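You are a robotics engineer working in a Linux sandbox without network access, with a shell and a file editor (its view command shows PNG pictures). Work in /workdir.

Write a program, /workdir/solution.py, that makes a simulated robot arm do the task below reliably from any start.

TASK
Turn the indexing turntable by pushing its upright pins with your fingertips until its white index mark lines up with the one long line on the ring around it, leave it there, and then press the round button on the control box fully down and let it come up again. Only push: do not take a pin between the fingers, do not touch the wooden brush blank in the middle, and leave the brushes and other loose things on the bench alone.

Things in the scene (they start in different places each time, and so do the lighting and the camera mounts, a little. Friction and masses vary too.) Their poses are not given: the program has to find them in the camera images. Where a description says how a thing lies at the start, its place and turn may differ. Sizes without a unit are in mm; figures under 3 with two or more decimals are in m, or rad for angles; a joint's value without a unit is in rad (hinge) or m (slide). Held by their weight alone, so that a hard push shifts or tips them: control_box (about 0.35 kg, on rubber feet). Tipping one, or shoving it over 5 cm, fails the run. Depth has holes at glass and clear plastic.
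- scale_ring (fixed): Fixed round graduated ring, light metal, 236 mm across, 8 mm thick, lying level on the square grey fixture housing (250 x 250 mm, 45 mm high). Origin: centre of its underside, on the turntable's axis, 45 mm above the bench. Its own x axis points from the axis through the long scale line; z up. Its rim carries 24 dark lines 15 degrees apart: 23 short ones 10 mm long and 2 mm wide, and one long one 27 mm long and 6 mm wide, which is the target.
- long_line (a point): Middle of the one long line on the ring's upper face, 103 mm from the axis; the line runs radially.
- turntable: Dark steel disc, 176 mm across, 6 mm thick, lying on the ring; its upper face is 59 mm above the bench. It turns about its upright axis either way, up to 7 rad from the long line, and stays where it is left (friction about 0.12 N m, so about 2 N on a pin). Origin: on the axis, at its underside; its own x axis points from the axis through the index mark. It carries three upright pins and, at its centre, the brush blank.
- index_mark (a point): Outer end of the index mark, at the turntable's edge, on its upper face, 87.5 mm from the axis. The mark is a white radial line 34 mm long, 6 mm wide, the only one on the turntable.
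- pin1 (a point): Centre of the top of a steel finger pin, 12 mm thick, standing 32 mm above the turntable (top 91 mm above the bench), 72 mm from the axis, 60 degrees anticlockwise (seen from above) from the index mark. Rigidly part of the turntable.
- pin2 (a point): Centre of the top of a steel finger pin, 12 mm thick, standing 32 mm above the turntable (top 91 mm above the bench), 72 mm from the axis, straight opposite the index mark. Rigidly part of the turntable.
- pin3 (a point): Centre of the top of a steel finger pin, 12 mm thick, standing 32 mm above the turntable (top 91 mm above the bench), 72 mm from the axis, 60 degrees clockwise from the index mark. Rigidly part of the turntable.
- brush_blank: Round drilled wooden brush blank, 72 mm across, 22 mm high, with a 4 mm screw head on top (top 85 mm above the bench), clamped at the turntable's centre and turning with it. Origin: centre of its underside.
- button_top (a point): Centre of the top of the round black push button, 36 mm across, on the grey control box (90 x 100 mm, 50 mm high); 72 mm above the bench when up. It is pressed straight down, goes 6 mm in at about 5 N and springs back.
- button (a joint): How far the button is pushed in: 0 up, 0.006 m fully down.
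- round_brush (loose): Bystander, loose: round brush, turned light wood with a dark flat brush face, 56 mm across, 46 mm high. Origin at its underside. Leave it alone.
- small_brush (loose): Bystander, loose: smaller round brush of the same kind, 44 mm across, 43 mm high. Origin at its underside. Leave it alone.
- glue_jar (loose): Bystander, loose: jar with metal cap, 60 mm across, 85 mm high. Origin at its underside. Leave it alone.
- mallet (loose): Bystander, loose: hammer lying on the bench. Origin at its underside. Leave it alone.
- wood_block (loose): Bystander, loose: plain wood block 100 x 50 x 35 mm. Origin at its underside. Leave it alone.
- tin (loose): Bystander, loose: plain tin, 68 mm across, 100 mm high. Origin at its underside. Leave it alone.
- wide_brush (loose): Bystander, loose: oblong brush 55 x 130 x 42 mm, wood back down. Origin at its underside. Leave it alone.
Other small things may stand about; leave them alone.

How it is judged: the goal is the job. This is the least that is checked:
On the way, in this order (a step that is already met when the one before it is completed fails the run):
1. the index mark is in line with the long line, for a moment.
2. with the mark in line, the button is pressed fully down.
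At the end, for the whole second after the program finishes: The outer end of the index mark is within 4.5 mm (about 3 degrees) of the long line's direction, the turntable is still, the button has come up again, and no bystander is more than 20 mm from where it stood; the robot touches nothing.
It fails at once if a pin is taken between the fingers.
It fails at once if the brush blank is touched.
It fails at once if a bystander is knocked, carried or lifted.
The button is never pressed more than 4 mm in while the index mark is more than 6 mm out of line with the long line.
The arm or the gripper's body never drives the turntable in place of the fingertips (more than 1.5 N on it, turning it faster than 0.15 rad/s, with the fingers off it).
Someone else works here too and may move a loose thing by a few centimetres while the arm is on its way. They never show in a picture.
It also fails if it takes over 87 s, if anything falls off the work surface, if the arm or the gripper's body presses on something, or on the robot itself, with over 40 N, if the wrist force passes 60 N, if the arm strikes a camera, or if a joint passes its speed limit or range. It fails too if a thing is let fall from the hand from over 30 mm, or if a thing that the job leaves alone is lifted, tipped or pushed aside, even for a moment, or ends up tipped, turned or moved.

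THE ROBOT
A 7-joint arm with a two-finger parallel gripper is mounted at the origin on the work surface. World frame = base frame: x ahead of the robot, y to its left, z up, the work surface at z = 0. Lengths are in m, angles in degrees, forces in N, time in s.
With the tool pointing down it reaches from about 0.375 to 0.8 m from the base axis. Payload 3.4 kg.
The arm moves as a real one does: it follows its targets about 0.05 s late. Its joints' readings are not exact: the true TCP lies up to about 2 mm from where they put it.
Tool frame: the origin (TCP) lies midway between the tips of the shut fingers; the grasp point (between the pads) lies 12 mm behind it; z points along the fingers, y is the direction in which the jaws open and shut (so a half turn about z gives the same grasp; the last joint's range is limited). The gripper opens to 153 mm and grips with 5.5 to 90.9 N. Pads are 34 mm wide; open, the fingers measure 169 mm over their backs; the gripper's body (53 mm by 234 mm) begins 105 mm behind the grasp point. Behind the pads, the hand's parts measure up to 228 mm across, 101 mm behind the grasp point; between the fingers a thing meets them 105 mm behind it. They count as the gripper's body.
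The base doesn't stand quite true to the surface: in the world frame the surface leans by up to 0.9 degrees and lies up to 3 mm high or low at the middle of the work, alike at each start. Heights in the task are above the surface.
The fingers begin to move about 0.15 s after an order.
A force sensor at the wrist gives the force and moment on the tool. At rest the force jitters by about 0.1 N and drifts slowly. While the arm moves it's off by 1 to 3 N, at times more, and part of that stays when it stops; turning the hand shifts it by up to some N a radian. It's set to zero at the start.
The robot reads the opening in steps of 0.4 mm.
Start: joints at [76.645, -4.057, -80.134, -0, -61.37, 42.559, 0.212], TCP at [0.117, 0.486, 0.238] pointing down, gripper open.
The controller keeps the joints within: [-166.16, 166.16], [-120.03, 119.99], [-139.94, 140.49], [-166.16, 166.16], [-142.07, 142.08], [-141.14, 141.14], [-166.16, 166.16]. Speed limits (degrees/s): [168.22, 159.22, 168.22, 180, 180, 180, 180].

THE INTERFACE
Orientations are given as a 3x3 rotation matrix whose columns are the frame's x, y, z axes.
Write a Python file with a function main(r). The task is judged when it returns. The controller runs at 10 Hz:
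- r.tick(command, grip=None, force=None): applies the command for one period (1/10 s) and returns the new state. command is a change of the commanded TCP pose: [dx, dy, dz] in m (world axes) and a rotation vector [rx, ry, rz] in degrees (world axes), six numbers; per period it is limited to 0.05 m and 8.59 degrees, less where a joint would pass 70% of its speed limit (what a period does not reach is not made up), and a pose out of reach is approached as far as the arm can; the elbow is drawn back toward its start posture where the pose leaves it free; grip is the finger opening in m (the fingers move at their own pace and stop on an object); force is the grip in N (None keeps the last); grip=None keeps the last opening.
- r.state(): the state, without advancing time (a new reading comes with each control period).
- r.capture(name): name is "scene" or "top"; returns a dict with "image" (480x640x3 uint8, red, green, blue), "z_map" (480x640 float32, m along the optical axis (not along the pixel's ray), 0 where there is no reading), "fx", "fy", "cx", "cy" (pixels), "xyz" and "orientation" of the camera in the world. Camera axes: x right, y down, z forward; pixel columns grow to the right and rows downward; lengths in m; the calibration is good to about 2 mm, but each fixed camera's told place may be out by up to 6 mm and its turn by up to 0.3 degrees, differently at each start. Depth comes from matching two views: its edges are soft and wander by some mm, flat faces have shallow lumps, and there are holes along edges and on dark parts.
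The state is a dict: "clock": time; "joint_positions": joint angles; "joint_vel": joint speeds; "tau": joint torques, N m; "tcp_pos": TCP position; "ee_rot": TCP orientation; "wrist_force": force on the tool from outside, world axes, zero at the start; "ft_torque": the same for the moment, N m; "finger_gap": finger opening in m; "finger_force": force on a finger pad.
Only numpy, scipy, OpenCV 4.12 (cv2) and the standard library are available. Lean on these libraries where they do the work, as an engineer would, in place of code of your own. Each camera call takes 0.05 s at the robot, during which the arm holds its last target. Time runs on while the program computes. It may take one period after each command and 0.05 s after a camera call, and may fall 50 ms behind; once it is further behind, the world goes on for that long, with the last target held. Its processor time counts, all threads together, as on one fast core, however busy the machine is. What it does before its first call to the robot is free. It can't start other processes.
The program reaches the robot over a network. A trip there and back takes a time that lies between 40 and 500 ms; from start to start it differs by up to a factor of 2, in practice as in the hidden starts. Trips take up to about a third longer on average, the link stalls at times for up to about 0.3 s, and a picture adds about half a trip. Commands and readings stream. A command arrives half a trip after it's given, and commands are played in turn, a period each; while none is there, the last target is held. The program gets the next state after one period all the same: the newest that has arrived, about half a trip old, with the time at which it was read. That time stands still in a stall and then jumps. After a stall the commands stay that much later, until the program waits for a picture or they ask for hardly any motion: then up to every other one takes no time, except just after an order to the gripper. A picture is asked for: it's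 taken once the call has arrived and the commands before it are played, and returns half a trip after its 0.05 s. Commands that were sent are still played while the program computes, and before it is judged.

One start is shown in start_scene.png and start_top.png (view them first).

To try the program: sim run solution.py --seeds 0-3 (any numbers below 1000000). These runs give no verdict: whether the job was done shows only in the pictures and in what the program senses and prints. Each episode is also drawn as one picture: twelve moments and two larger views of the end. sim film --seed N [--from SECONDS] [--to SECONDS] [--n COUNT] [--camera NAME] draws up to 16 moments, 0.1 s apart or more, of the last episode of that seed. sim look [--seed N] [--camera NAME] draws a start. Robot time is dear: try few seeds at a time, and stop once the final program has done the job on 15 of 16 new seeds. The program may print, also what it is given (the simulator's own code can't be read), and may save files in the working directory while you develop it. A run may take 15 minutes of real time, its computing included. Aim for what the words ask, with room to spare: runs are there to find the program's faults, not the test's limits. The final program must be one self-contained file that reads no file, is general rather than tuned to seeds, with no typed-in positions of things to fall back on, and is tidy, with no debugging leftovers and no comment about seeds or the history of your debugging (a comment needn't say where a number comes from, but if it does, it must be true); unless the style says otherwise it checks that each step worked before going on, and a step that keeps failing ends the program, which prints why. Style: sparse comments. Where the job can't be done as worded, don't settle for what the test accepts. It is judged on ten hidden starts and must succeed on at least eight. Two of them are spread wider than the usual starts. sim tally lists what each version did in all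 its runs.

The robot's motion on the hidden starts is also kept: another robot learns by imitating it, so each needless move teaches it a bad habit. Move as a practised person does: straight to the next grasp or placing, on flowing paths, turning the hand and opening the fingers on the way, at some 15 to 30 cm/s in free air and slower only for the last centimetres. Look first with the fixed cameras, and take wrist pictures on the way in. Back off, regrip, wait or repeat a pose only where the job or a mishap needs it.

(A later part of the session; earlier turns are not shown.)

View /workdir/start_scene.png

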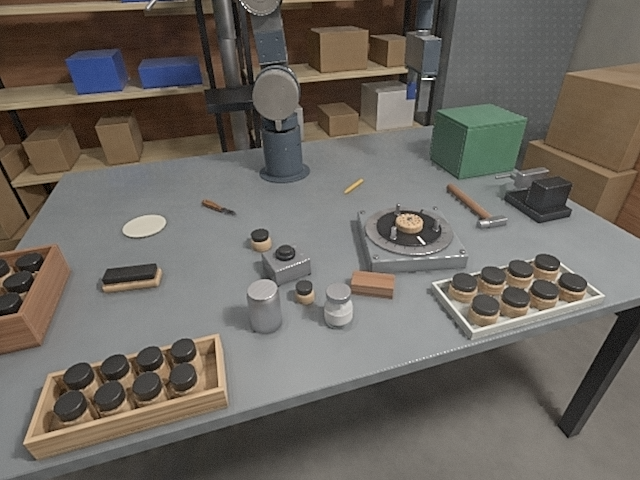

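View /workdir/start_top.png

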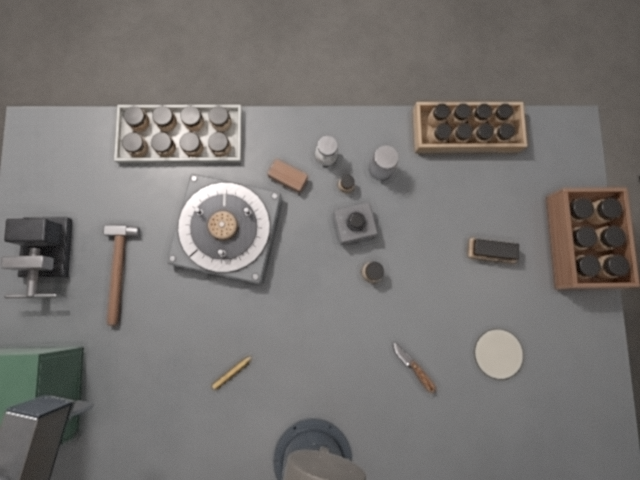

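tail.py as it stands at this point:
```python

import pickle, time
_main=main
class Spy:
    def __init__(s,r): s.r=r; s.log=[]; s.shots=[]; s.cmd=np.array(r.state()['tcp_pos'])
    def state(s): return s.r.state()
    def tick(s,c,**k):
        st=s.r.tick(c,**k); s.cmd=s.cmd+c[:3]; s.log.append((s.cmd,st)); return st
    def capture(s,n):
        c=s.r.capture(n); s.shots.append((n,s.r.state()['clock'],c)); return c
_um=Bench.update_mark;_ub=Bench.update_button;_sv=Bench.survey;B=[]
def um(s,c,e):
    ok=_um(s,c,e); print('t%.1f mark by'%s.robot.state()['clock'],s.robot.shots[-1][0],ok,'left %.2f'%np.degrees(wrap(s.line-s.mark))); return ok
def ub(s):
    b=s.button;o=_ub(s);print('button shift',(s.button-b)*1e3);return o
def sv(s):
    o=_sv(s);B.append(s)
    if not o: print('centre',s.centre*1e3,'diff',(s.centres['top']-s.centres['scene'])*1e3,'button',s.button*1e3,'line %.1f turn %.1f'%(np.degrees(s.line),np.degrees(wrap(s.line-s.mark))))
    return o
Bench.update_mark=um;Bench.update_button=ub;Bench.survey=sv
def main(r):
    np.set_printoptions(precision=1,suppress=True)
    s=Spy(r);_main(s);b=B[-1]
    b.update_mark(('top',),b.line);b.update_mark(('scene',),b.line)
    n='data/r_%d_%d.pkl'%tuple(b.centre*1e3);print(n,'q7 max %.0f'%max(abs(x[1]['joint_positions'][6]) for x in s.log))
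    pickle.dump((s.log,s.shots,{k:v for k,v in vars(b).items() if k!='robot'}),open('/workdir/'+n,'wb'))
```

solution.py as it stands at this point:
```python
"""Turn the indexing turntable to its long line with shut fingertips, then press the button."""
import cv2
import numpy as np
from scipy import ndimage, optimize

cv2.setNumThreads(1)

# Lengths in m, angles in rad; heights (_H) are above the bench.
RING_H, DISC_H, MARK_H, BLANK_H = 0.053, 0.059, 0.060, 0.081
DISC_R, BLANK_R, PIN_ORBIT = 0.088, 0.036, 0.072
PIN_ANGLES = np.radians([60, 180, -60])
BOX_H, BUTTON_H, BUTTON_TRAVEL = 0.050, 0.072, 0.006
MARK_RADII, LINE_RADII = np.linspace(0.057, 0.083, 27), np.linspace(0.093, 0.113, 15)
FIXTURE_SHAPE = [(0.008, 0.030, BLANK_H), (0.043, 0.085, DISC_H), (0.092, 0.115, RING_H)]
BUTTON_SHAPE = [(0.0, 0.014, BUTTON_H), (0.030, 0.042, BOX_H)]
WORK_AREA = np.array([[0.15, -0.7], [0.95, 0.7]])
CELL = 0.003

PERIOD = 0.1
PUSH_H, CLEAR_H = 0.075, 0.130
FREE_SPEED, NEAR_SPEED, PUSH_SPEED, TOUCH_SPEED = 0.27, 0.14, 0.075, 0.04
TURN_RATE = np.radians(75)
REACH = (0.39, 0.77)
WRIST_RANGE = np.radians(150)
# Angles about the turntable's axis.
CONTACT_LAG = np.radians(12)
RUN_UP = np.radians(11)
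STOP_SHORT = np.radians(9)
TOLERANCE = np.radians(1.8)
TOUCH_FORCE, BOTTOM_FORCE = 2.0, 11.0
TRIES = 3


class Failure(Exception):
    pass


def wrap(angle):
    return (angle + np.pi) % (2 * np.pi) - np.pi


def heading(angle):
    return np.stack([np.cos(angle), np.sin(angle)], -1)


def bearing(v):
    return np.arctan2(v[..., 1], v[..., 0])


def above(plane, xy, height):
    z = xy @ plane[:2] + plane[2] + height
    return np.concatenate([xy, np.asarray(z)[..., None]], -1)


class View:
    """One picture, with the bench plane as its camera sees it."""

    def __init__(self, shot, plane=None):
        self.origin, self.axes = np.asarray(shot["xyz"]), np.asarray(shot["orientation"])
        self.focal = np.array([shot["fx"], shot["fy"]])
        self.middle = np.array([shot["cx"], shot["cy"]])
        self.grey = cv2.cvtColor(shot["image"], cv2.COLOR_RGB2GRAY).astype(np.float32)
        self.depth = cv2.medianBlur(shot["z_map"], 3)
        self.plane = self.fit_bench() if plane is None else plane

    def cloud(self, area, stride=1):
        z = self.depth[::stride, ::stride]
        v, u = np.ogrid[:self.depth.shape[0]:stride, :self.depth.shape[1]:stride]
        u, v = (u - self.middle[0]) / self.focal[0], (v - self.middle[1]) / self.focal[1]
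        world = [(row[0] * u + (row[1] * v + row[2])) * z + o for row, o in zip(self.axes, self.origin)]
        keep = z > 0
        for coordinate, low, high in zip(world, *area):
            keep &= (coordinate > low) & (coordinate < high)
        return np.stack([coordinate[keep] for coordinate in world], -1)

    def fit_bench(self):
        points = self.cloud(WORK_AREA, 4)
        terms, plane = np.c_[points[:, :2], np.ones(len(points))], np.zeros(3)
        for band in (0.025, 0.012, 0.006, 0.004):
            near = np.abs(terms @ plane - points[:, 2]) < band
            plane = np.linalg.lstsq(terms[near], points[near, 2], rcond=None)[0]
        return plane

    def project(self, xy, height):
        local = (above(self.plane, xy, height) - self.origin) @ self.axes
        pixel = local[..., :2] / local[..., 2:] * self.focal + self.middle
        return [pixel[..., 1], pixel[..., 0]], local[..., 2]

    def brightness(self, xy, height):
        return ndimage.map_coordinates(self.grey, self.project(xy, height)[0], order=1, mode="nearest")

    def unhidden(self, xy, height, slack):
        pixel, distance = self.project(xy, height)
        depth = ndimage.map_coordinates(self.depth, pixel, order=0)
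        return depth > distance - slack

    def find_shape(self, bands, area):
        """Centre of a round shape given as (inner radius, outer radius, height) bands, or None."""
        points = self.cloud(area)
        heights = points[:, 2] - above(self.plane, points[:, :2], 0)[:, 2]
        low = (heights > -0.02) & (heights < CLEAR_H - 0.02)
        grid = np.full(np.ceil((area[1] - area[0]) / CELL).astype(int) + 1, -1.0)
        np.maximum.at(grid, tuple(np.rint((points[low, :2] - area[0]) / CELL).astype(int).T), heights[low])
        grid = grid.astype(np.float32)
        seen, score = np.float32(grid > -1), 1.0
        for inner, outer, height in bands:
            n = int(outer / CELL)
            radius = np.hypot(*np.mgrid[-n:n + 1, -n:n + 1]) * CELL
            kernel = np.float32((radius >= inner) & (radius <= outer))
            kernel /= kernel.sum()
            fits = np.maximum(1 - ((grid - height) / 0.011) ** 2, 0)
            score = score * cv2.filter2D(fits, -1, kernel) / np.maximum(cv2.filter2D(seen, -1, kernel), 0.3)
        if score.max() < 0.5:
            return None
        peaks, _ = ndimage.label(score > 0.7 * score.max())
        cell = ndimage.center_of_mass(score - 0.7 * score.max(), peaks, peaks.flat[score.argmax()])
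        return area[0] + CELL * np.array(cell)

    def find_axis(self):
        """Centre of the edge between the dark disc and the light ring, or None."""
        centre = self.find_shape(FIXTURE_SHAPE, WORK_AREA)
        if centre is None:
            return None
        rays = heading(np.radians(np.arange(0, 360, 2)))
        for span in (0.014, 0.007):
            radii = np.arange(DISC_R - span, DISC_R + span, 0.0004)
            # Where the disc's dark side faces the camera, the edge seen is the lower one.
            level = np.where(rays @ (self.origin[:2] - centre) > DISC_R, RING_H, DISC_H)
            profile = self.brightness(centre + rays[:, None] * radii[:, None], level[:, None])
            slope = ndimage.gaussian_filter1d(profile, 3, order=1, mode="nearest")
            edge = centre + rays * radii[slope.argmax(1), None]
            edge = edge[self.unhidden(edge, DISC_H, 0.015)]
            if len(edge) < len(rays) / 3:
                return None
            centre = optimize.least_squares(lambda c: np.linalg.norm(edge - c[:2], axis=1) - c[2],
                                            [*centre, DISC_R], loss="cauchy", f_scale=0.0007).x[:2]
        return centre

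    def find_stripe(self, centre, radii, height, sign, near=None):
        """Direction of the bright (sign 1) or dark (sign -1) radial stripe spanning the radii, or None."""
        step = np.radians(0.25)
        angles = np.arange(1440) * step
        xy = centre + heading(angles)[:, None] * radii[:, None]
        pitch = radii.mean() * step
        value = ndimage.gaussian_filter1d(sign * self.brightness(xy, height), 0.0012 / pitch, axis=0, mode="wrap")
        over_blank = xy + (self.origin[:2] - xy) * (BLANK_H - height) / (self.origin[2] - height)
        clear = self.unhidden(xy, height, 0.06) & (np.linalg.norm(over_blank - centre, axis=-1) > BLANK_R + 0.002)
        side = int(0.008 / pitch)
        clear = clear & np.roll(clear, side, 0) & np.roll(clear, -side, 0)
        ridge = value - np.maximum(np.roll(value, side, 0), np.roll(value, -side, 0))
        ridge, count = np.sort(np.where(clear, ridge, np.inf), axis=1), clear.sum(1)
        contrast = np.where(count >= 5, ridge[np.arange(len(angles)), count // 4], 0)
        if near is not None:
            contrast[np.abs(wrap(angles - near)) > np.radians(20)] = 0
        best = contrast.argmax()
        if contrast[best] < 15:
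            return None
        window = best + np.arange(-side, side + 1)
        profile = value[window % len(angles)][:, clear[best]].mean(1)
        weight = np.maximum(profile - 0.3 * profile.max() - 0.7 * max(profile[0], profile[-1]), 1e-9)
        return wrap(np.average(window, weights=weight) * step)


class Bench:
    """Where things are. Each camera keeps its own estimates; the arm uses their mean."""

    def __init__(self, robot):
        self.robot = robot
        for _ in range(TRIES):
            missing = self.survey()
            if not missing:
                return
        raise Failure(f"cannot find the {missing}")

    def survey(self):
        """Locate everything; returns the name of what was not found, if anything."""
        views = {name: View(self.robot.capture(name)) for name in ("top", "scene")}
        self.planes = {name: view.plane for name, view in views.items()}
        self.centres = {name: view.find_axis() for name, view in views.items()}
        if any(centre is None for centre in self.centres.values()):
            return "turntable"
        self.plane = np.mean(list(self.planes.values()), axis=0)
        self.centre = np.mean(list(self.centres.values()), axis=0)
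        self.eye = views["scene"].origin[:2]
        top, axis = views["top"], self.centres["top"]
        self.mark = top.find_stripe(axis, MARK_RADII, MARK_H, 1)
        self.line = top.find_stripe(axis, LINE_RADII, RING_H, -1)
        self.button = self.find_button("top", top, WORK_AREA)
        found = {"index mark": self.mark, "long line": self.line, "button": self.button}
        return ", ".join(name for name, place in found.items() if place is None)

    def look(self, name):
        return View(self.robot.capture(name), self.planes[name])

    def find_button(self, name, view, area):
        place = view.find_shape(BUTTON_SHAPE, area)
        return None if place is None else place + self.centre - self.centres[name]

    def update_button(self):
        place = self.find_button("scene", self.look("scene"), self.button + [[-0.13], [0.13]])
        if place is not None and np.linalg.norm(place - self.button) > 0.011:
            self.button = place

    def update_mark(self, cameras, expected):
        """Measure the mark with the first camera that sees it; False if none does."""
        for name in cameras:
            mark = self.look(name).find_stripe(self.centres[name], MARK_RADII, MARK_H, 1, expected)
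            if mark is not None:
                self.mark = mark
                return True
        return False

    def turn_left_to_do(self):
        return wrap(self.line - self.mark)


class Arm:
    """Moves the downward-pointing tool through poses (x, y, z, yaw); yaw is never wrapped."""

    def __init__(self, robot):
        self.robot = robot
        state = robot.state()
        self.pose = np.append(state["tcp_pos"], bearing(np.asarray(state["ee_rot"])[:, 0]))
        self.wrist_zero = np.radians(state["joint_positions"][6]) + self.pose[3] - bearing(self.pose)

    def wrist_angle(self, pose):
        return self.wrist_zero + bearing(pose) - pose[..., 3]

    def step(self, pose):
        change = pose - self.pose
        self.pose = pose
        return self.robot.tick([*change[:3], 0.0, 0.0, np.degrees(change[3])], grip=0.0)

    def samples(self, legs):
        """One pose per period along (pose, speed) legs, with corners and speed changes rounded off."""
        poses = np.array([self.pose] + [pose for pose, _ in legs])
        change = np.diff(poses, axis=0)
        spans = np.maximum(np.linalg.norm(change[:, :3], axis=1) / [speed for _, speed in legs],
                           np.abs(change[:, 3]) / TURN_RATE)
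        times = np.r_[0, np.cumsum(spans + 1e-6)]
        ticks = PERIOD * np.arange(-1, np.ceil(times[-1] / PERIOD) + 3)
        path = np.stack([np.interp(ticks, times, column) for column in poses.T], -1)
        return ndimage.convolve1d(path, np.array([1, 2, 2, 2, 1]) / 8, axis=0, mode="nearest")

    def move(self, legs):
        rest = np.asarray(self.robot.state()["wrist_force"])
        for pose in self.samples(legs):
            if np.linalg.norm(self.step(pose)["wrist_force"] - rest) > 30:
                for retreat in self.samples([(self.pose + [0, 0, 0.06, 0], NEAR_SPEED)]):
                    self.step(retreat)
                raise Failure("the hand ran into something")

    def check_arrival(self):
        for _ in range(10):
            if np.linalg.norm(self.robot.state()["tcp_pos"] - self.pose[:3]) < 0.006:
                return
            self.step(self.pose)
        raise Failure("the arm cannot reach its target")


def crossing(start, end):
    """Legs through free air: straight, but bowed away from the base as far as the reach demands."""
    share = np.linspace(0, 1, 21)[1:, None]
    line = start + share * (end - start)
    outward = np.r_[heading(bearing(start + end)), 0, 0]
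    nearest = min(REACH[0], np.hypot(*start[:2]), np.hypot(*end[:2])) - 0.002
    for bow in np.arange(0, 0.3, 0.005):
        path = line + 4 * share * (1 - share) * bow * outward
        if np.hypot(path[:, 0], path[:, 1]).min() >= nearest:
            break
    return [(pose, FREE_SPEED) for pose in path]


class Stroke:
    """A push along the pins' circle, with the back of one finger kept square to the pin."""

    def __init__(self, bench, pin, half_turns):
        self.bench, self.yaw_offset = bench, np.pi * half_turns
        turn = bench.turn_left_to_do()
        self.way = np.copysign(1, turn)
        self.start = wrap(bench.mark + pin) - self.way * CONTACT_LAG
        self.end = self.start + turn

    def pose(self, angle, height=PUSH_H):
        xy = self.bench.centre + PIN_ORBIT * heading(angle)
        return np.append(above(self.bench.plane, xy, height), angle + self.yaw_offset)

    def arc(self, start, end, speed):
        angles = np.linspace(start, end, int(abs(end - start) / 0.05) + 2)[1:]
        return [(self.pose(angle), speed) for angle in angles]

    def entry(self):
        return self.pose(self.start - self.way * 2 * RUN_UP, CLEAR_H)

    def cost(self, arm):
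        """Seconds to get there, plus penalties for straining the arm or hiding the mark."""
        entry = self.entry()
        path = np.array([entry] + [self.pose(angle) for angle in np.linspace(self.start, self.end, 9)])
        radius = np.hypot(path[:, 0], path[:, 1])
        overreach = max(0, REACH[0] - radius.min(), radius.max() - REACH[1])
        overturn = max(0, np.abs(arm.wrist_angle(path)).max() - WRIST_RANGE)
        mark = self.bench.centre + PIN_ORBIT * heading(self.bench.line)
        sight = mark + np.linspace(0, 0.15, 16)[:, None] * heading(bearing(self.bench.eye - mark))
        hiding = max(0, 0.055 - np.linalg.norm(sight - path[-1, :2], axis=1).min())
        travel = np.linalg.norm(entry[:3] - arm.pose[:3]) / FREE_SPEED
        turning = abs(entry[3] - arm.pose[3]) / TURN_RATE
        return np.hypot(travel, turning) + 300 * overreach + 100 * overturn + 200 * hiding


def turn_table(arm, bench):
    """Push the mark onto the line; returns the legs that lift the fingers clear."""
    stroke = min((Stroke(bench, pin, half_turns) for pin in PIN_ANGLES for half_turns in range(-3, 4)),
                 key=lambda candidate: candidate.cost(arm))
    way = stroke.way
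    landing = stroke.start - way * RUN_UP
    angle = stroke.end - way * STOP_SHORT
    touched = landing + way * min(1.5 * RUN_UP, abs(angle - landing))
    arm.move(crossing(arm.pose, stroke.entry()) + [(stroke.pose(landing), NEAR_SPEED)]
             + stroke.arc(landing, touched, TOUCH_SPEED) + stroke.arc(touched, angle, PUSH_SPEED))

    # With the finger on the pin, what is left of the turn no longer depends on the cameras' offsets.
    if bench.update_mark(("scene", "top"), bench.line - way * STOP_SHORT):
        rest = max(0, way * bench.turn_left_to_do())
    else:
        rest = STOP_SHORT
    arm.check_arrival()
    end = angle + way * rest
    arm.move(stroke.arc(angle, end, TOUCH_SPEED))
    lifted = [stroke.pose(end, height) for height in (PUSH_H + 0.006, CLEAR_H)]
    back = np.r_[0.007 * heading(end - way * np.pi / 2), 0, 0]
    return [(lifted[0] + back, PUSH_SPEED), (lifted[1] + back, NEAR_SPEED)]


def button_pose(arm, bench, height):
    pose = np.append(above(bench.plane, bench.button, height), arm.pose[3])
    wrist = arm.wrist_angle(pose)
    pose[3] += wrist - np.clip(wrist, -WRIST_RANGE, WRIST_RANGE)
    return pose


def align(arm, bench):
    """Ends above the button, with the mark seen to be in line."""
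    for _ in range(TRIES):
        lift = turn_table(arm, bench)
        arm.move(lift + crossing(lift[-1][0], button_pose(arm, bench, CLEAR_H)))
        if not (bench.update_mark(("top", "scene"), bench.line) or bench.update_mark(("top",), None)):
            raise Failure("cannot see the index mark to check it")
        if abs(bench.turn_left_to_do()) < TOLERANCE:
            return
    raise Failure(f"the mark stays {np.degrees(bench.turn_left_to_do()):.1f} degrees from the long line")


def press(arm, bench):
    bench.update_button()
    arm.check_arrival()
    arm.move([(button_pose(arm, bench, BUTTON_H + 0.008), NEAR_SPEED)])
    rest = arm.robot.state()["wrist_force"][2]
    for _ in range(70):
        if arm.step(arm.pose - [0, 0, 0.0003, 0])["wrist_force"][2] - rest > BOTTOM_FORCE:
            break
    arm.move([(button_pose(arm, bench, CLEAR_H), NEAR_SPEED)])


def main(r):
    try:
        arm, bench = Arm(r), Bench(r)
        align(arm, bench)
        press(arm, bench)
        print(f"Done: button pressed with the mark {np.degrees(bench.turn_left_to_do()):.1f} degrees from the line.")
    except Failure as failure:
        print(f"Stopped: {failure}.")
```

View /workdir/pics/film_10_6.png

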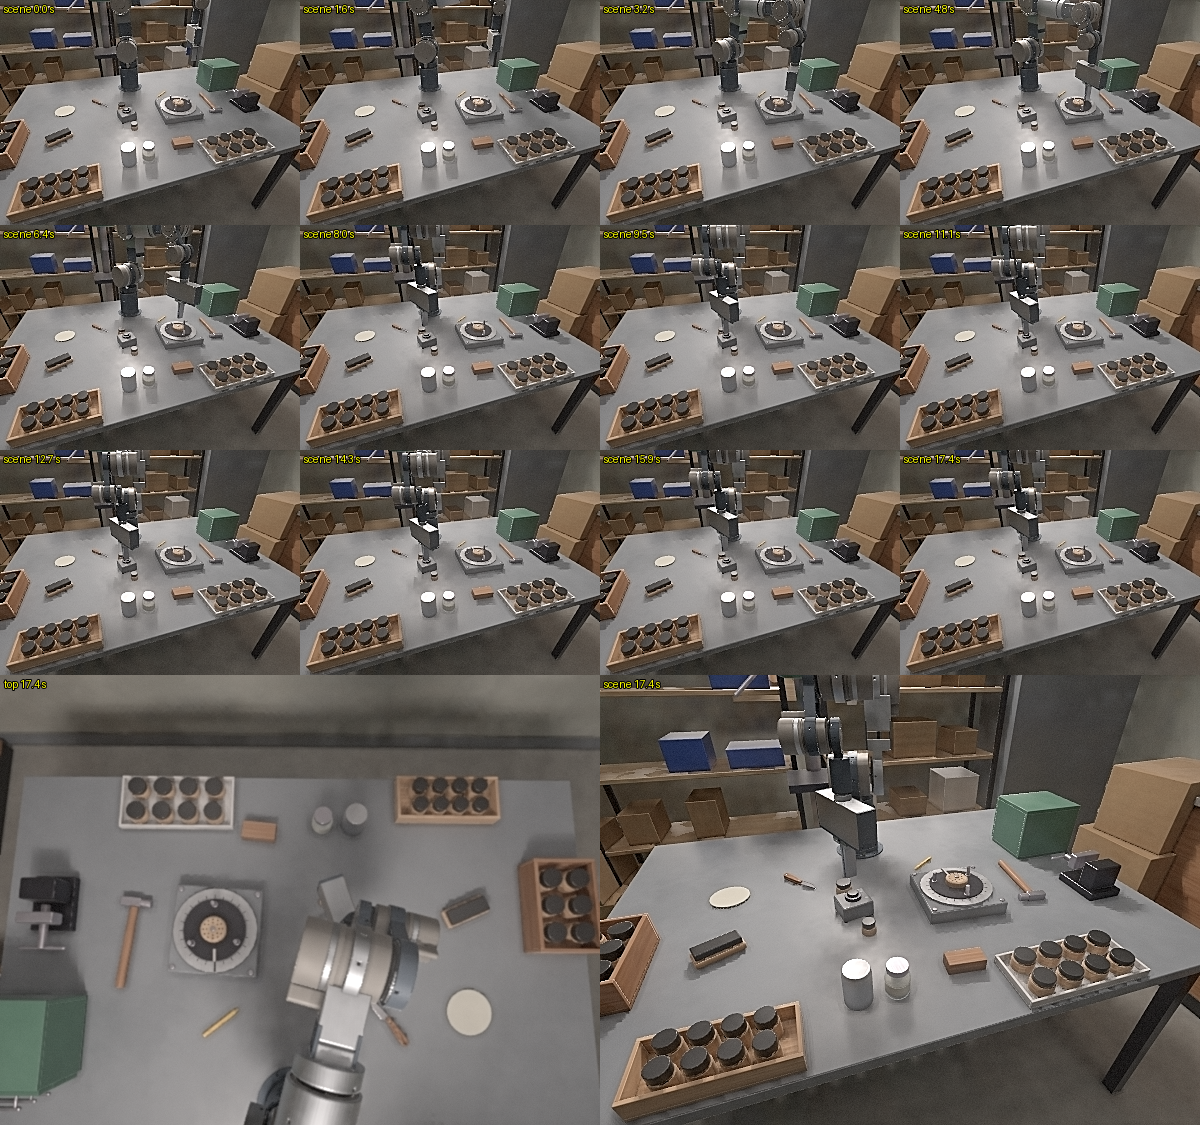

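```bash
cd /workdir; python3 - <<'E'
s=open('solution.py').read()
def rep(a,b):
    global s
    assert s.count(a)==1,a
    s=s.replace(a,b)
def between(a,b,new):
    global s
    i=s.index(a);j=s.index(b,i);s=s[:i]+new+s[j:]
rep("TOLERANCE = np.radians(1.8)\nTOUCH_FORCE, BOTTOM_FORCE = 2.0, 11.0\n","TOLERANCE = np.radians(1.8)\n\nPRESS_SPEED, PRESS_LEAD, HEIGHT_SLACK = 0.006, 0.0028, 0.009\nBOTTOM_FORCE, CRASH_FORCE = 10.0, 30.0\n")
rep("rest) > 30:","rest) > CRASH_FORCE:")
rep('''    def move(self, legs):
        rest = np.asarray(self.robot.state()["wrist_force"])
''','''    def rise(self, distance):
        for pose in self.samples([(self.pose + [0, 0, distance, 0], NEAR_SPEED)]):
            self.step(pose)

    def move(self, legs):
        rest = np.asarray(self.robot.state()["wrist_force"])
''')
rep('''                for retreat in self.samples([(self.pose + [0, 0, 0.06, 0], NEAR_SPEED)]):
                    self.step(retreat)
''','''                self.rise(CLEAR_H - PUSH_H)
''')
rep('''    def find_shape(self''','''    def height_at(self, xy):
        points = self.cloud(xy + [[-0.009], [0.009]])
        heights = points[:, 2] - above(self.plane, points[:, :2], 0)[:, 2]
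        return np.median(heights[(heights > -0.02) & (heights < CLEAR_H - 0.02)])

    def find_shape(self''')
between("    def height_at","    def find_shape",'''    def relief(self, area):
        """Places and heights of the depth readings, without the floor and the raised hand."""
        points = self.cloud(area)
        heights = points[:, 2] - above(self.plane, points[:, :2], 0)[:, 2]
        keep = (heights > -0.02) & (heights < CLEAR_H - 0.02)
        return points[keep, :2], heights[keep]

    def height_at(self, xy):
        heights = self.relief(xy + [[-0.009], [0.009]])[1]
        return np.median(heights) if len(heights) else np.nan

''')
rep('''        points = self.cloud(area)
        heights = points[:, 2] - above(self.plane, points[:, :2], 0)[:, 2]
        low = (heights > -0.02) & (heights < CLEAR_H - 0.02)
''','''        xy, heights = self.relief(area)
''')
rep("(points[low, :2] - area[0]) / CELL).astype(int).T), heights[low])","(xy - area[0]) / CELL).astype(int).T), heights)")
rep('''        self.robot = robot
        for _ in range(TRIES):''','''        self.robot = robot
        self.mark_bias = {"top": 0.0, "scene": 0.0}
        for _ in range(TRIES):''')
between('        self.button = self.find_button("top"','    def turn_left_to_do','''        button = top.find_shape(BUTTON_SHAPE, WORK_AREA)
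        self.button = None if button is None else button + self.centre - axis
        found = {"index mark": self.mark, "long line": self.line, "button": self.button}
        return ", ".join(name for name, place in found.items() if place is None)

    def look(self, name):
        return View(self.robot.capture(name), self.planes[name])

    def update_button(self):
        """Follow the button if its box has been moved; returns its height, NaN if it is not seen."""
        view = self.look("scene")
        seen = view.find_shape(BUTTON_SHAPE, self.button + [[-0.13], [0.13]])
        if seen is None:
            return np.nan
        place = seen + self.centre - self.centres["scene"]
        if np.linalg.norm(place - self.button) > 0.010:
            self.button = place
        return view.height_at(seen)

    def read_mark(self, name, expected):
        return self.look(name).find_stripe(self.centres[name], MARK_RADII, MARK_H, 1, expected)

    def update_mark(self, cameras, expected):
        """Measure the mark with the first camera that sees it; False if none does."""
        for name in cameras:
            mark = self.read_mark(name, expected)
            if mark is not None:
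                self.mark = mark - self.mark_bias[name]
                return True
        return False

    def calibrate_scene(self):
        mark = self.read_mark("scene", self.mark)
        if mark is not None:
            self.mark_bias["scene"] = wrap(mark - self.mark)

''')
s=s.replace("turn_left_to_do","remaining_turn")
rep("    way = stroke.way\n","    way, first_mark = stroke.way, bench.mark\n")
between("    # With the finger on the pin","def button_pose",'''    # Once the finger is on the pin, the rest of the turn hardly depends on the cameras' offsets.
    for _ in range(10):
        seen = bench.update_mark(("scene", "top"), bench.line - way * STOP_SHORT)
        arm.check_arrival()
        rest = way * (bench.remaining_turn() if seen else stroke.end - angle)
        if rest < TOLERANCE / 4:
            break
        arm.move(stroke.arc(angle, angle + way * rest, TOUCH_SPEED))
        angle += way * rest
        was_on_pin = way * wrap(bench.mark - first_mark) > TOLERANCE / 2
        if was_on_pin or not seen:
            break

    back = np.r_[0.007 * heading(angle - way * np.pi / 2), 0, 0]
    return [(stroke.pose(angle, PUSH_H + 0.004) + back, PUSH_SPEED), (stroke.pose(angle, CLEAR_H) + back, NEAR_SPEED)]


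''')
between("def press(","def main",'''def push_down(arm, bench):
    """Descend on the button; True if it bottoms out at about the height it should."""
    top = button_pose(arm, bench, BUTTON_H)
    bottom = top[2] - BUTTON_TRAVEL
    deepest = top - [0, 0, BUTTON_TRAVEL + HEIGHT_SLACK + PRESS_LEAD, 0]
    path = list(arm.samples([(top + [0, 0, 0.012, 0], NEAR_SPEED), (top + [0, 0, 0.001, 0], TOUCH_SPEED),
                             (deepest, PRESS_SPEED)]))
    state = arm.robot.state()
    rest = state["wrist_force"][2]
    for _ in range(2 * len(path)):
        # Readings come late: limiting the target's lead over them limits the force at the end stop.
        floor = min(top[2] - 0.002, state["tcp_pos"][2] - PRESS_LEAD, arm.pose[2])
        state = arm.step(path.pop(0) if path[0][2] >= floor else np.r_[top[:2], floor, top[3]])
        if state["wrist_force"][2] - rest > BOTTOM_FORCE:
            return abs(state["tcp_pos"][2] - bottom) < HEIGHT_SLACK
        if not path:
            break
    return False


def press(arm, bench):
    raised = bench.update_button()
    for _ in range(TRIES):
        arm.check_arrival()
        bottomed = push_down(arm, bench)
        arm.rise(button_pose(arm, bench, CLEAR_H)[2] - arm.pose[2])
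        if all(raised - bench.update_button() > 0.6 * BUTTON_TRAVEL for _ in range(TRIES)):
            raise Failure("the button does not come up again")
        if bottomed:
            return
    raise Failure("the button's end stop is not felt where it should be")


''')
open('solution.py','w').write(s)
t=open('tail.py').read()
t=t.replace("(s.button-b)*1e3)","(s.button-b)*1e3,'h %.1f'%(o*1e3))").replace(";b.update_mark(('scene',),b.line)","")
t=t.replace("    pickle.dump","    k=max(s.log,key=lambda x:x[1]['wrist_force'][2])[1];print('bottom h %.1f'%(1e3*(k['tcp_pos'][2]-above(b.plane,b.button,0)[2])),k['wrist_force'])\n    pickle.dump")
open('tail.py','w').write(t)
E
cat solution.py tail.py > dev.py && sim run dev.py --seeds 0-4
```

```text
seed 0: ran (26.9 s, 0.17 s of it while the program computed)
  peaks (forces smoothed over 0.04 s; joint_speed as a share of its limit): {'wrist_N': 19.0, 'joint_speed': 0.38}
  printed:
    centre [526.3 137.2] diff [4.  2.5] button [ 611.1 -198.4] line -121.0 turn -166.0
    t7.0 mark by scene True left -8.94
    t10.4 mark by top True left 1.90
    t13.2 mark by scene True left 1.79
    t13.9 mark by scene True left 1.77
    t14.7 mark by scene True left 1.74
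    t15.5 mark by scene True left 1.74
    t16.2 mark by scene True left 1.69
    t17.0 mark by scene True left 1.67
    t17.7 mark by scene True left -0.19
    t20.4 mark by top True left 0.07
    button shift [0. 0.] h 71.7
    button shift [0. 0.] h 72.5
    Done: button pressed with the mark 0.1 degrees from the line.
    t25.5 mark by top True left 0.06
    data/r_526_137.pkl q7 max 130
    bottom h 62.3 [-1.3 -3.3 18.9]
seed 1: ran (23.74 s, 0.14 s of it while the program computed)
  peaks (forces smoothed over 0.04 s; joint_speed as a share of its limit): {'wrist_N': 15.28, 'joint_speed': 0.37}
  printed:
    centre [ 565.1 -102.4] diff [-6.  10.2] button [619.5 306.2] line -47.6 turn 96.3
    t6.0 mark by scene True left 14.32
    t9.9 mark by top True left -2.18
    t12.4 mark by scene True left -2.91
    t13.2 mark by scene True left -2.91
    t13.9 mark by scene True left -2.90
    t14.7 mark by scene True left -2.92
    t15.4 mark by scene True left -2.92
    t16.2 mark by scene True left 0.17
    t18.7 mark by top True left 1.00
    button shift [0. 0.] h 72.7
    button shift [0. 0.] h 72.3
    Done: button pressed with the mark 1.0 degrees from the line.
    t22.4 mark by top True left 1.00
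    data/r_565_-102.pkl q7 max 83
    bottom h 68.5 [-4.7 -1.9 15.2]
seed 2: ran (14.9 s, 0.15 s of it while the program computed)
  peaks (forces smoothed over 0.04 s; joint_speed as a share of its limit): {'wrist_N': 13.89, 'joint_speed': 0.32}
  printed:
    centre [571.6 145.1] diff [ 3.5 -1.3] button [ 629.5 -168.5] line -35.4 turn 131.6
    t6.4 mark by scene True left 11.95
    t9.8 mark by top True left -0.56
    button shift [0. 0.] h 72.5
    button shift [0. 0.] h 72.3
    Done: button pressed with the mark -0.6 degrees from the line.
    t13.6 mark by top True left -0.49
    data/r_571_145.pkl q7 max 150
    bottom h 66.0 [-1.6  0.3 13. ]
seed 3: ran (26.96 s, 0.17 s of it while the program computed)
  peaks (forces smoothed over 0.04 s; joint_speed as a share of its limit): {'wrist_N': 21.66, 'joint_speed': 0.38}
  printed:
    centre [ 485.2 -149.7] diff [-4.3 -2.6] button [436.9 209.9] line -22.2 turn 155.5
    t7.3 mark by scene True left 9.04
    t10.9 mark by top True left -1.86
    t13.3 mark by scene True left -1.49
    t14.2 mark by scene True left -1.51
    t15.0 mark by scene True left -1.50
    t15.8 mark by scene True left -1.51
    t16.7 mark by scene True left -1.50
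    t17.5 mark by scene True left -1.22
    t18.4 mark by scene True left 0.29
    t20.8 mark by top True left 0.05
    button shift [0. 0.] h 71.6
    button shift [0. 0.] h 72.9
    Done: button pressed with the mark 0.0 degrees from the line.
    t25.6 mark by top True left 0.04
    data/r_485_-149.pkl q7 max 111
    bottom h 64.6 [-2.6 -2.9 21.4]
seed 4: ran (14.94 s, 0.12 s of it while the program computed)
  peaks (forces smoothed over 0.04 s; joint_speed as a share of its limit): {'wrist_N': 21.85, 'joint_speed': 0.37}
  printed:
    centre [620.7  61. ] diff [-2.  -0.7] button [ 509.3 -211.9] line -37.0 turn 96.0
    t6.0 mark by scene True left 14.19
    t8.9 mark by top True left -1.07
    button shift [0. 0.] h 70.9
    button shift [0. 0.] h 72.8
    Done: button pressed with the mark -1.1 degrees from the line.
    t13.6 mark by top True left -1.06
    data/r_620_61.pkl q7 max 99
    bottom h 65.0 [-3.2  0.1 21.7]
seed 0 drawn, picture: /workdir/pics/film_15_0.png
seed 1 drawn, picture: /workdir/pics/film_15_1.png
seed 2 drawn, picture: /workdir/pics/film_15_2.png
seed 3 drawn, picture: /workdir/pics/film_15_3.png
seed 4 drawn, picture: /workdir/pics/film_15_4.png
5 run
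```

```bash
cd /workdir; cat > an.py <<'E'
import pickle,sys
from solution import *
np.set_printoptions(precision=1,suppress=True,linewidth=200)
for f in sys.argv[1:]:
    log,sh,b=pickle.load(open(f,'rb'));c=b['centre'];t0=sh[2][1];print(f,'picture back at',t0)
    for n,t,shot in sh:
        m=View(shot,b['planes'][n]).find_stripe(b['centres'][n],MARK_RADII,MARK_H,1,None if t<1.5 else b['line'])
        print(n[0],'%.1f'%t,m and '%.2f'%np.degrees(wrap(m-b['line'])),end=' | ')
    print()
    for cm,s in log:
        if t0-1<s['clock']<t0+1.7:
            p=s['tcp_pos'];print('%.2f cmd %.2f act %.2f r %.1f yaw %.2f z %.1f'%(s['clock'],np.degrees(bearing(cm[:2]-c)),np.degrees(bearing(p[:2]-c)),1e3*np.linalg.norm(p[:2]-c),np.degrees(bearing(s['ee_rot'][:,0])),p[2]*1e3),s['wrist_force'])
E
python3 an.py data/r_526_137.pkl data/r_565_-102.pkl data/r_485_-149.pkl
```

```text
data/r_526_137.pkl picture back at 7.0
t 0.2 165.98 | s 0.5 166.04 | s 7.0 8.94 | t 10.4 -1.90 | s 13.2 -1.79 | s 13.9 -1.77 | s 14.7 -1.74 | s 15.5 -1.74 | s 16.2 -1.69 | s 17.0 -1.67 | s 17.7 0.19 | t 20.4 -0.07 | s 20.7 0.29 | s 25.3 0.26 | t 25.5 -0.06 | 
6.03 cmd 105.52 act 120.22 r 72.4 yaw 118.23 z 79.7 [-2.6 -3.7  1.5]
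6.13 cmd 99.55 act 113.71 r 72.2 yaw 111.76 z 79.7 [-3.3 -4.3  0.6]
6.23 cmd 93.58 act 107.88 r 72.3 yaw 105.83 z 79.6 [-2.7 -8.7  1.2]
6.33 cmd 88.15 act 102.12 r 72.1 yaw 99.88 z 79.5 [-3.2 -8.4  2.2]
6.43 cmd 84.00 act 96.18 r 71.8 yaw 93.96 z 79.5 [-3.4 -7.5  1. ]
6.53 cmd 81.35 act 90.66 r 71.7 yaw 88.57 z 79.4 [-4.  -8.4  1.3]
6.63 cmd 80.19 act 86.22 r 71.7 yaw 84.39 z 79.3 [-3.3 -7.2  0.9]
6.72 cmd 79.99 act 83.55 r 71.7 yaw 81.84 z 79.2 [-2.6 -7.1  1.1]
7.10 cmd 79.59 act 80.58 r 72.3 yaw 80.02 z 80.1 [-3.3 -5.8 -1.4]
7.20 cmd 78.39 act 80.26 r 72.3 yaw 79.93 z 80.3 [-3.3 -5.5 -1.7]
7.30 cmd 76.48 act 79.71 r 72.3 yaw 79.38 z 80.3 [-3.4 -5.8 -1.9]
7.40 cmd 74.24 act 78.39 r 72.2 yaw 78.09 z 80.3 [-3.7 -5.6 -1.1]
7.50 cmd 72.41 act 76.31 r 72.2 yaw 76.15 z 80.3 [-3.7 -5.7 -1.2]
7.60 cmd 71.36 act 74.02 r 72.1 yaw 74.00 z 80.2 [-3.8 -6.5 -1.3]
7.70 cmd 71.04 act 72.13 r 72.1 yaw 72.28 z 80.2 [-4.1 -6.4 -0.5]
7.78 cmd 71.69 act 71.08 r 72.3 yaw 71.44 z 80.3 [-3.4 -6.  -0.7]
7.90 cmd 73.03 act 70.81 r 72.4 yaw 71.04 z 80.3 [-3.5 -5.8 -0.5]
7.98 cmd 74.42 act 70.85 r 72.4 yaw 70.98 z 80.5 [-2.2 -5.5 -1.2]
8.10 cmd 75.81 act 72.03 r 72.6 yaw 70.97 z 83.2 [-0.8 -5.  -0.5]
8.20 cmd 76.25 act 74.49 r 72.1 yaw 71.01 z 88.8 [-1.9 -5.2 -0.7]
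8.30 cmd 74.51 act 76.21 r 72.1 yaw 71.05 z 98.5 [-1.1 -5.4 -0.8]
8.39 cmd 69.30 act 76.38 r 72.2 yaw 71.09 z 110.5 [-2.  -4.7  0.5]
8.50 cmd 55.93 act 73.98 r 68.8 yaw 71.24 z 124.3 [-1.7 -3.5  0.6]
8.60 cmd 19.61 act 68.22 r 58.3 yaw 71.26 z 132.4 [-1.3 -4.6  0.2]
8.69 cmd -28.47 act 56.27 r 43.5 yaw 71.18 z 135.8 [-2.  -4.6  0.3]
data/r_565_-102.pkl picture back at 6.0083
t 0.2 -96.34 | s 0.4 -96.49 | s 6.0 -14.32 | t 9.9 2.18 | s 12.4 2.91 | s 13.2 2.91 | s 13.9 2.90 | s 14.7 2.92 | s 15.4 2.92 | s 16.2 -0.17 | t 18.7 -1.00 | s 19.0 -0.32 | s 22.1 -0.31 | t 22.4 -1.00 | 
5.06 cmd -158.37 act -171.18 r 74.2 yaw -169.50 z 73.3 [-5.7  2.2  0.3]
5.16 cmd -152.40 act -165.46 r 74.0 yaw -163.54 z 73.3 [-4.9  0.8  0.7]
5.25 cmd -146.43 act -160.21 r 73.8 yaw -158.07 z 73.3 [-4.8  2.  -1. ]
5.34 cmd -140.46 act -154.93 r 73.6 yaw -152.61 z 73.3 [-5.2  0.4  0.2]
5.46 cmd -135.25 act -148.19 r 73.3 yaw -145.65 z 73.3 [-4.5  0.6  0.2]
5.53 cmd -131.53 act -143.82 r 73.0 yaw -141.22 z 73.3 [-3.9  0.4  0.7]
5.66 cmd -129.31 act -137.06 r 72.8 yaw -134.92 z 73.3 [-3.3 -0.2 -0.1]
5.76 cmd -128.57 act -133.22 r 72.7 yaw -131.41 z 73.3 [-3.3 -0.1 -0.2]
6.12 cmd -128.17 act -129.55 r 72.0 yaw -128.58 z 74.0 [-2.6  0.7 -1.4]
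6.21 cmd -126.98 act -129.24 r 71.9 yaw -128.46 z 74.2 [-3.1  0.4 -0.9]
6.32 cmd -124.99 act -128.52 r 71.6 yaw -127.75 z 74.3 [-3.8  0.1 -0.8]
6.42 cmd -122.20 act -126.95 r 71.4 yaw -126.30 z 74.4 [-3.4  0.1  0.2]
6.52 cmd -119.22 act -124.75 r 71.3 yaw -124.46 z 74.4 [-3.2 -0.6 -0.1]
6.62 cmd -116.83 act -122.21 r 71.4 yaw -121.76 z 74.4 [-3.6 -0.1  0.1]
6.72 cmd -115.25 act -119.00 r 71.5 yaw -118.93 z 74.4 [-3.5 -1.7  0.3]
6.82 cmd -114.45 act -116.34 r 71.5 yaw -116.68 z 74.4 [-2.4 -0.3 -0.8]
6.91 cmd -114.26 act -114.83 r 71.6 yaw -115.28 z 74.4 [-2.5 -0.7  0. ]
7.02 cmd -114.90 act -114.14 r 71.6 yaw -114.46 z 74.3 [-1.7 -0.6  0.7]
7.12 cmd -116.25 act -114.12 r 71.6 yaw -114.26 z 74.4 [-2.  -0.5  0.3]
7.22 cmd -117.64 act -114.38 r 71.6 yaw -114.25 z 74.9 [ 0.3  0.  -0.4]
7.31 cmd -119.02 act -115.80 r 71.9 yaw -114.25 z 77.1 [-0.3 -0.4 -0.5]
7.41 cmd -120.01 act -118.15 r 72.3 yaw -114.28 z 82.8 [-0.5 -0.6 -0.5]
7.51 cmd -121.55 act -119.84 r 72.5 yaw -114.29 z 92.5 [-0.6 -0.9 -0.1]
7.60 cmd -125.95 act -120.23 r 71.5 yaw -114.32 z 104.4 [-0.8 -0.7 -0.4]
data/r_485_-149.pkl picture back at 7.3167
t 0.2 -155.46 | s 0.6 -154.97 | s 7.3 -9.04 | t 10.9 1.86 | s 13.3 1.49 | s 14.2 1.51 | s 15.0 1.50 | s 15.8 1.51 | s 16.7 1.50 | s 17.5 1.22 | s 18.4 -0.29 | t 20.8 -0.05 | s 21.1 -0.37 | s 25.3 -0.36 | t 25.6 -0.04 | 
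6.41 cmd -122.29 act -140.17 r 71.5 yaw -137.35 z 80.3 [-1.9  1.1  0.4]
6.52 cmd -116.32 act -133.65 r 71.3 yaw -130.89 z 80.4 [-4.  -0.6  0.1]
6.62 cmd -110.95 act -127.61 r 71.1 yaw -124.93 z 80.4 [-2.9 -0.1  1. ]
6.72 cmd -106.93 act -121.54 r 70.8 yaw -118.96 z 80.4 [-3.3 -0.6 -0.1]
6.81 cmd -104.41 act -116.05 r 70.6 yaw -113.79 z 80.4 [-2.6 -1.1 -0.3]
6.91 cmd -103.38 act -110.98 r 70.7 yaw -109.08 z 80.3 [-0.8  2.5 -0.3]
7.00 cmd -103.24 act -107.80 r 70.8 yaw -106.00 z 80.3 [-1.   2.1 -0. ]
7.45 cmd -102.84 act -103.73 r 71.3 yaw -103.21 z 81.4 [-2.   1.1 -2. ]
7.55 cmd -101.65 act -103.45 r 71.4 yaw -103.20 z 81.6 [-1.7  1.2 -2.1]
7.65 cmd -99.72 act -103.18 r 71.4 yaw -102.90 z 81.6 [-1.8  1.6 -1.4]
7.74 cmd -97.46 act -102.48 r 71.5 yaw -102.07 z 81.6 [-2.2  2.1 -0.8]
7.85 cmd -95.59 act -100.60 r 71.6 yaw -100.27 z 81.6 [-2.5  1.7 -0.5]
7.95 cmd -94.53 act -98.25 r 71.6 yaw -98.12 z 81.6 [-2.5  2.6 -0.1]
8.03 cmd -94.19 act -96.51 r 71.7 yaw -96.61 z 81.6 [-2.5  2.3  0.3]
8.15 cmd -94.84 act -94.46 r 71.8 yaw -94.85 z 81.6 [-2.   1.8 -0.5]
8.25 cmd -96.18 act -93.92 r 71.8 yaw -94.30 z 81.6 [-2.   1.3 -0.4]
8.33 cmd -97.57 act -93.91 r 71.8 yaw -94.19 z 81.7 [-1.3  0.2 -1.9]
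8.45 cmd -98.96 act -94.69 r 71.5 yaw -94.14 z 83.4 [-0.2 -0.2 -0.7]
8.55 cmd -99.89 act -97.01 r 71.2 yaw -94.14 z 87.9 [ 0.2 -0.2 -1.1]
8.65 cmd -101.09 act -99.17 r 71.2 yaw -94.16 z 96.1 [ 0.   0.5 -0.5]
8.75 cmd -104.53 act -99.89 r 71.2 yaw -94.19 z 108.4 [-0.9  0.3 -0.9]
8.85 cmd -114.03 act -99.50 r 69.4 yaw -94.33 z 120.7 [-0.1 -0.7 -0.3]
8.93 cmd -150.34 act -100.42 r 63.8 yaw -94.42 z 128.3 [ 0.7 -2.   0.1]
```

```bash
cd /workdir; python3 - <<'E'
s=open('solution.py').read()
def rep(a,b):
    global s
    assert s.count(a)==1,a
    s=s.replace(a,b)
rep('''    def check_arrival(self):''','''    def settle(self):
        for _ in range(2):
            self.step(self.pose)

    def check_arrival(self):''')
rep('''    arm.move(crossing(arm.pose, stroke.entry()) + [(stroke.pose(landing), NEAR_SPEED)]
             + stroke.arc(landing, touched, TOUCH_SPEED) + stroke.arc(touched, angle, PUSH_SPEED))
''','''    easing = angle - way * min(RUN_UP / 3, abs(angle - touched))
    arm.move(crossing(arm.pose, stroke.entry()) + [(stroke.pose(landing), NEAR_SPEED)]
             + stroke.arc(landing, touched, TOUCH_SPEED) + stroke.arc(touched, easing, PUSH_SPEED)
             + stroke.arc(easing, angle, TOUCH_SPEED))
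''')
rep('''        seen = bench.update_mark(("scene", "top"), bench.line - way * STOP_SHORT)
        arm.check_arrival()
        rest = way * (bench.remaining_turn() if seen else stroke.end - angle)
''','''        arm.settle()
        seen = bench.update_mark(("scene", "top"), bench.line - way * STOP_SHORT)
        arm.check_arrival()
        lag = wrap(angle - bearing(arm.robot.state()["tcp_pos"][:2] - bench.centre))
        rest = way * (bench.remaining_turn() - lag if seen else stroke.end - angle)
''')
open('solution.py','w').write(s)
E
cat solution.py tail.py > dev.py && sim run dev.py --seeds 0,1,3,5,7,8 | grep -v drawn
```

```text
seed 0: ran (16.87 s, 0.15 s of it while the program computed)
  peaks (forces smoothed over 0.04 s; joint_speed as a share of its limit): {'wrist_N': 19.44, 'joint_speed': 0.38}
  printed:
    centre [526.3 137.2] diff [4.  2.5] button [ 611.1 -198.4] line -121.0 turn -166.0
    t7.2 mark by scene True left -8.33
    t10.6 mark by top True left 1.01
    button shift [0. 0.] h 72.5
    button shift [0. 0.] h 72.7
    Done: button pressed with the mark 1.0 degrees from the line.
    t15.5 mark by top True left 1.01
    data/r_526_137.pkl q7 max 129
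    bottom h 62.3 [-5.6 -4.2 19.4]
seed 1: ran (15.07 s, 0.14 s of it while the program computed)
  peaks (forces smoothed over 0.04 s; joint_speed as a share of its limit): {'wrist_N': 15.65, 'joint_speed': 0.37}
  printed:
    centre [ 565.1 -102.4] diff [-6.  10.2] button [619.5 306.2] line -47.6 turn 96.3
    t6.3 mark by scene True left 12.93
    t10.1 mark by top True left -0.29
    button shift [0. 0.] h 71.9
    button shift [0. 0.] h 72.6
    Done: button pressed with the mark -0.3 degrees from the line.
    t13.7 mark by top True left -0.27
    data/r_565_-102.pkl q7 max 81
    bottom h 68.5 [-3.1 -4.  15.6]
seed 3: ran (17.23 s, 0.17 s of it while the program computed)
  peaks (forces smoothed over 0.04 s; joint_speed as a share of its limit): {'wrist_N': 17.94, 'joint_speed': 0.38}
  printed:
    centre [ 485.2 -149.7] diff [-4.3 -2.6] button [436.9 209.9] line -22.2 turn 155.5
    t7.5 mark by scene True left 8.27
    t11.1 mark by top True left -0.93
    button shift [0. 0.] h 72.4
    button shift [0. 0.] h 72.6
    Done: button pressed with the mark -0.9 degrees from the line.
    t15.8 mark by top True left -0.92
    data/r_485_-149.pkl q7 max 110
    bottom h 64.6 [-1.7 -2.8 17.4]
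seed 5: ran (13.23 s, 0.15 s of it while the program computed)
  peaks (forces smoothed over 0.04 s; joint_speed as a share of its limit): {'wrist_N': 15.67, 'joint_speed': 0.33}
  printed:
    centre [482.1 -75.6] diff [-6.2  4.1] button [499.8 255.6] line -29.6 turn 42.0
    t5.1 mark by scene True left 8.36
    t8.1 mark by top True left 1.04
    button shift [0. 0.] h 71.4
    button shift [0. 0.] h 71.7
    Done: button pressed with the mark 1.0 degrees from the line.
    t11.9 mark by top True left 1.01
    data/r_482_-75.pkl q7 max 141
    bottom h 65.9 [-1.8 -2.4 15.4]
seed 7: ran (16.62 s, 0.2 s of it while the program computed)
  peaks (forces smoothed over 0.04 s; joint_speed as a share of its limit): {'wrist_N': 19.23, 'joint_speed': 0.33}
  printed:
    centre [ 530.4 -137.4] diff [-0.3 -4.3] button [509.7 223.2] line -94.5 turn -163.1
    t7.8 mark by scene True left -7.97
    t11.2 mark by top True left -0.32
    button shift [0. 0.] h 72.9
    button shift [0. 0.] h 71.9
    Done: button pressed with the mark -0.3 degrees from the line.
    t15.2 mark by top True left -0.32
    data/r_530_-137.pkl q7 max 150
    bottom h 66.9 [-2.9 -1.5 19.7]
seed 8: ran (14.26 s, 0.12 s of it while the program computed)
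  peaks (forces smoothed over 0.04 s; joint_speed as a share of its limit): {'wrist_N': 18.36, 'joint_speed': 0.29}
  printed:
    centre [530.8 222.6] diff [-7.3 -0.4] button [ 554.7 -237. ] line -103.9 turn -90.3
    t5.5 mark by scene True left -8.36
    t8.9 mark by top True left -1.34
    button shift [0. 0.] h 71.4
    button shift [0. 0.] h 73.4
    Done: button pressed with the mark -1.3 degrees from the line.
    t12.9 mark by top True left -1.29
    data/r_530_222.pkl q7 max 49
    bottom h 67.6 [-2.1  3.2 18.6]
6 run
```

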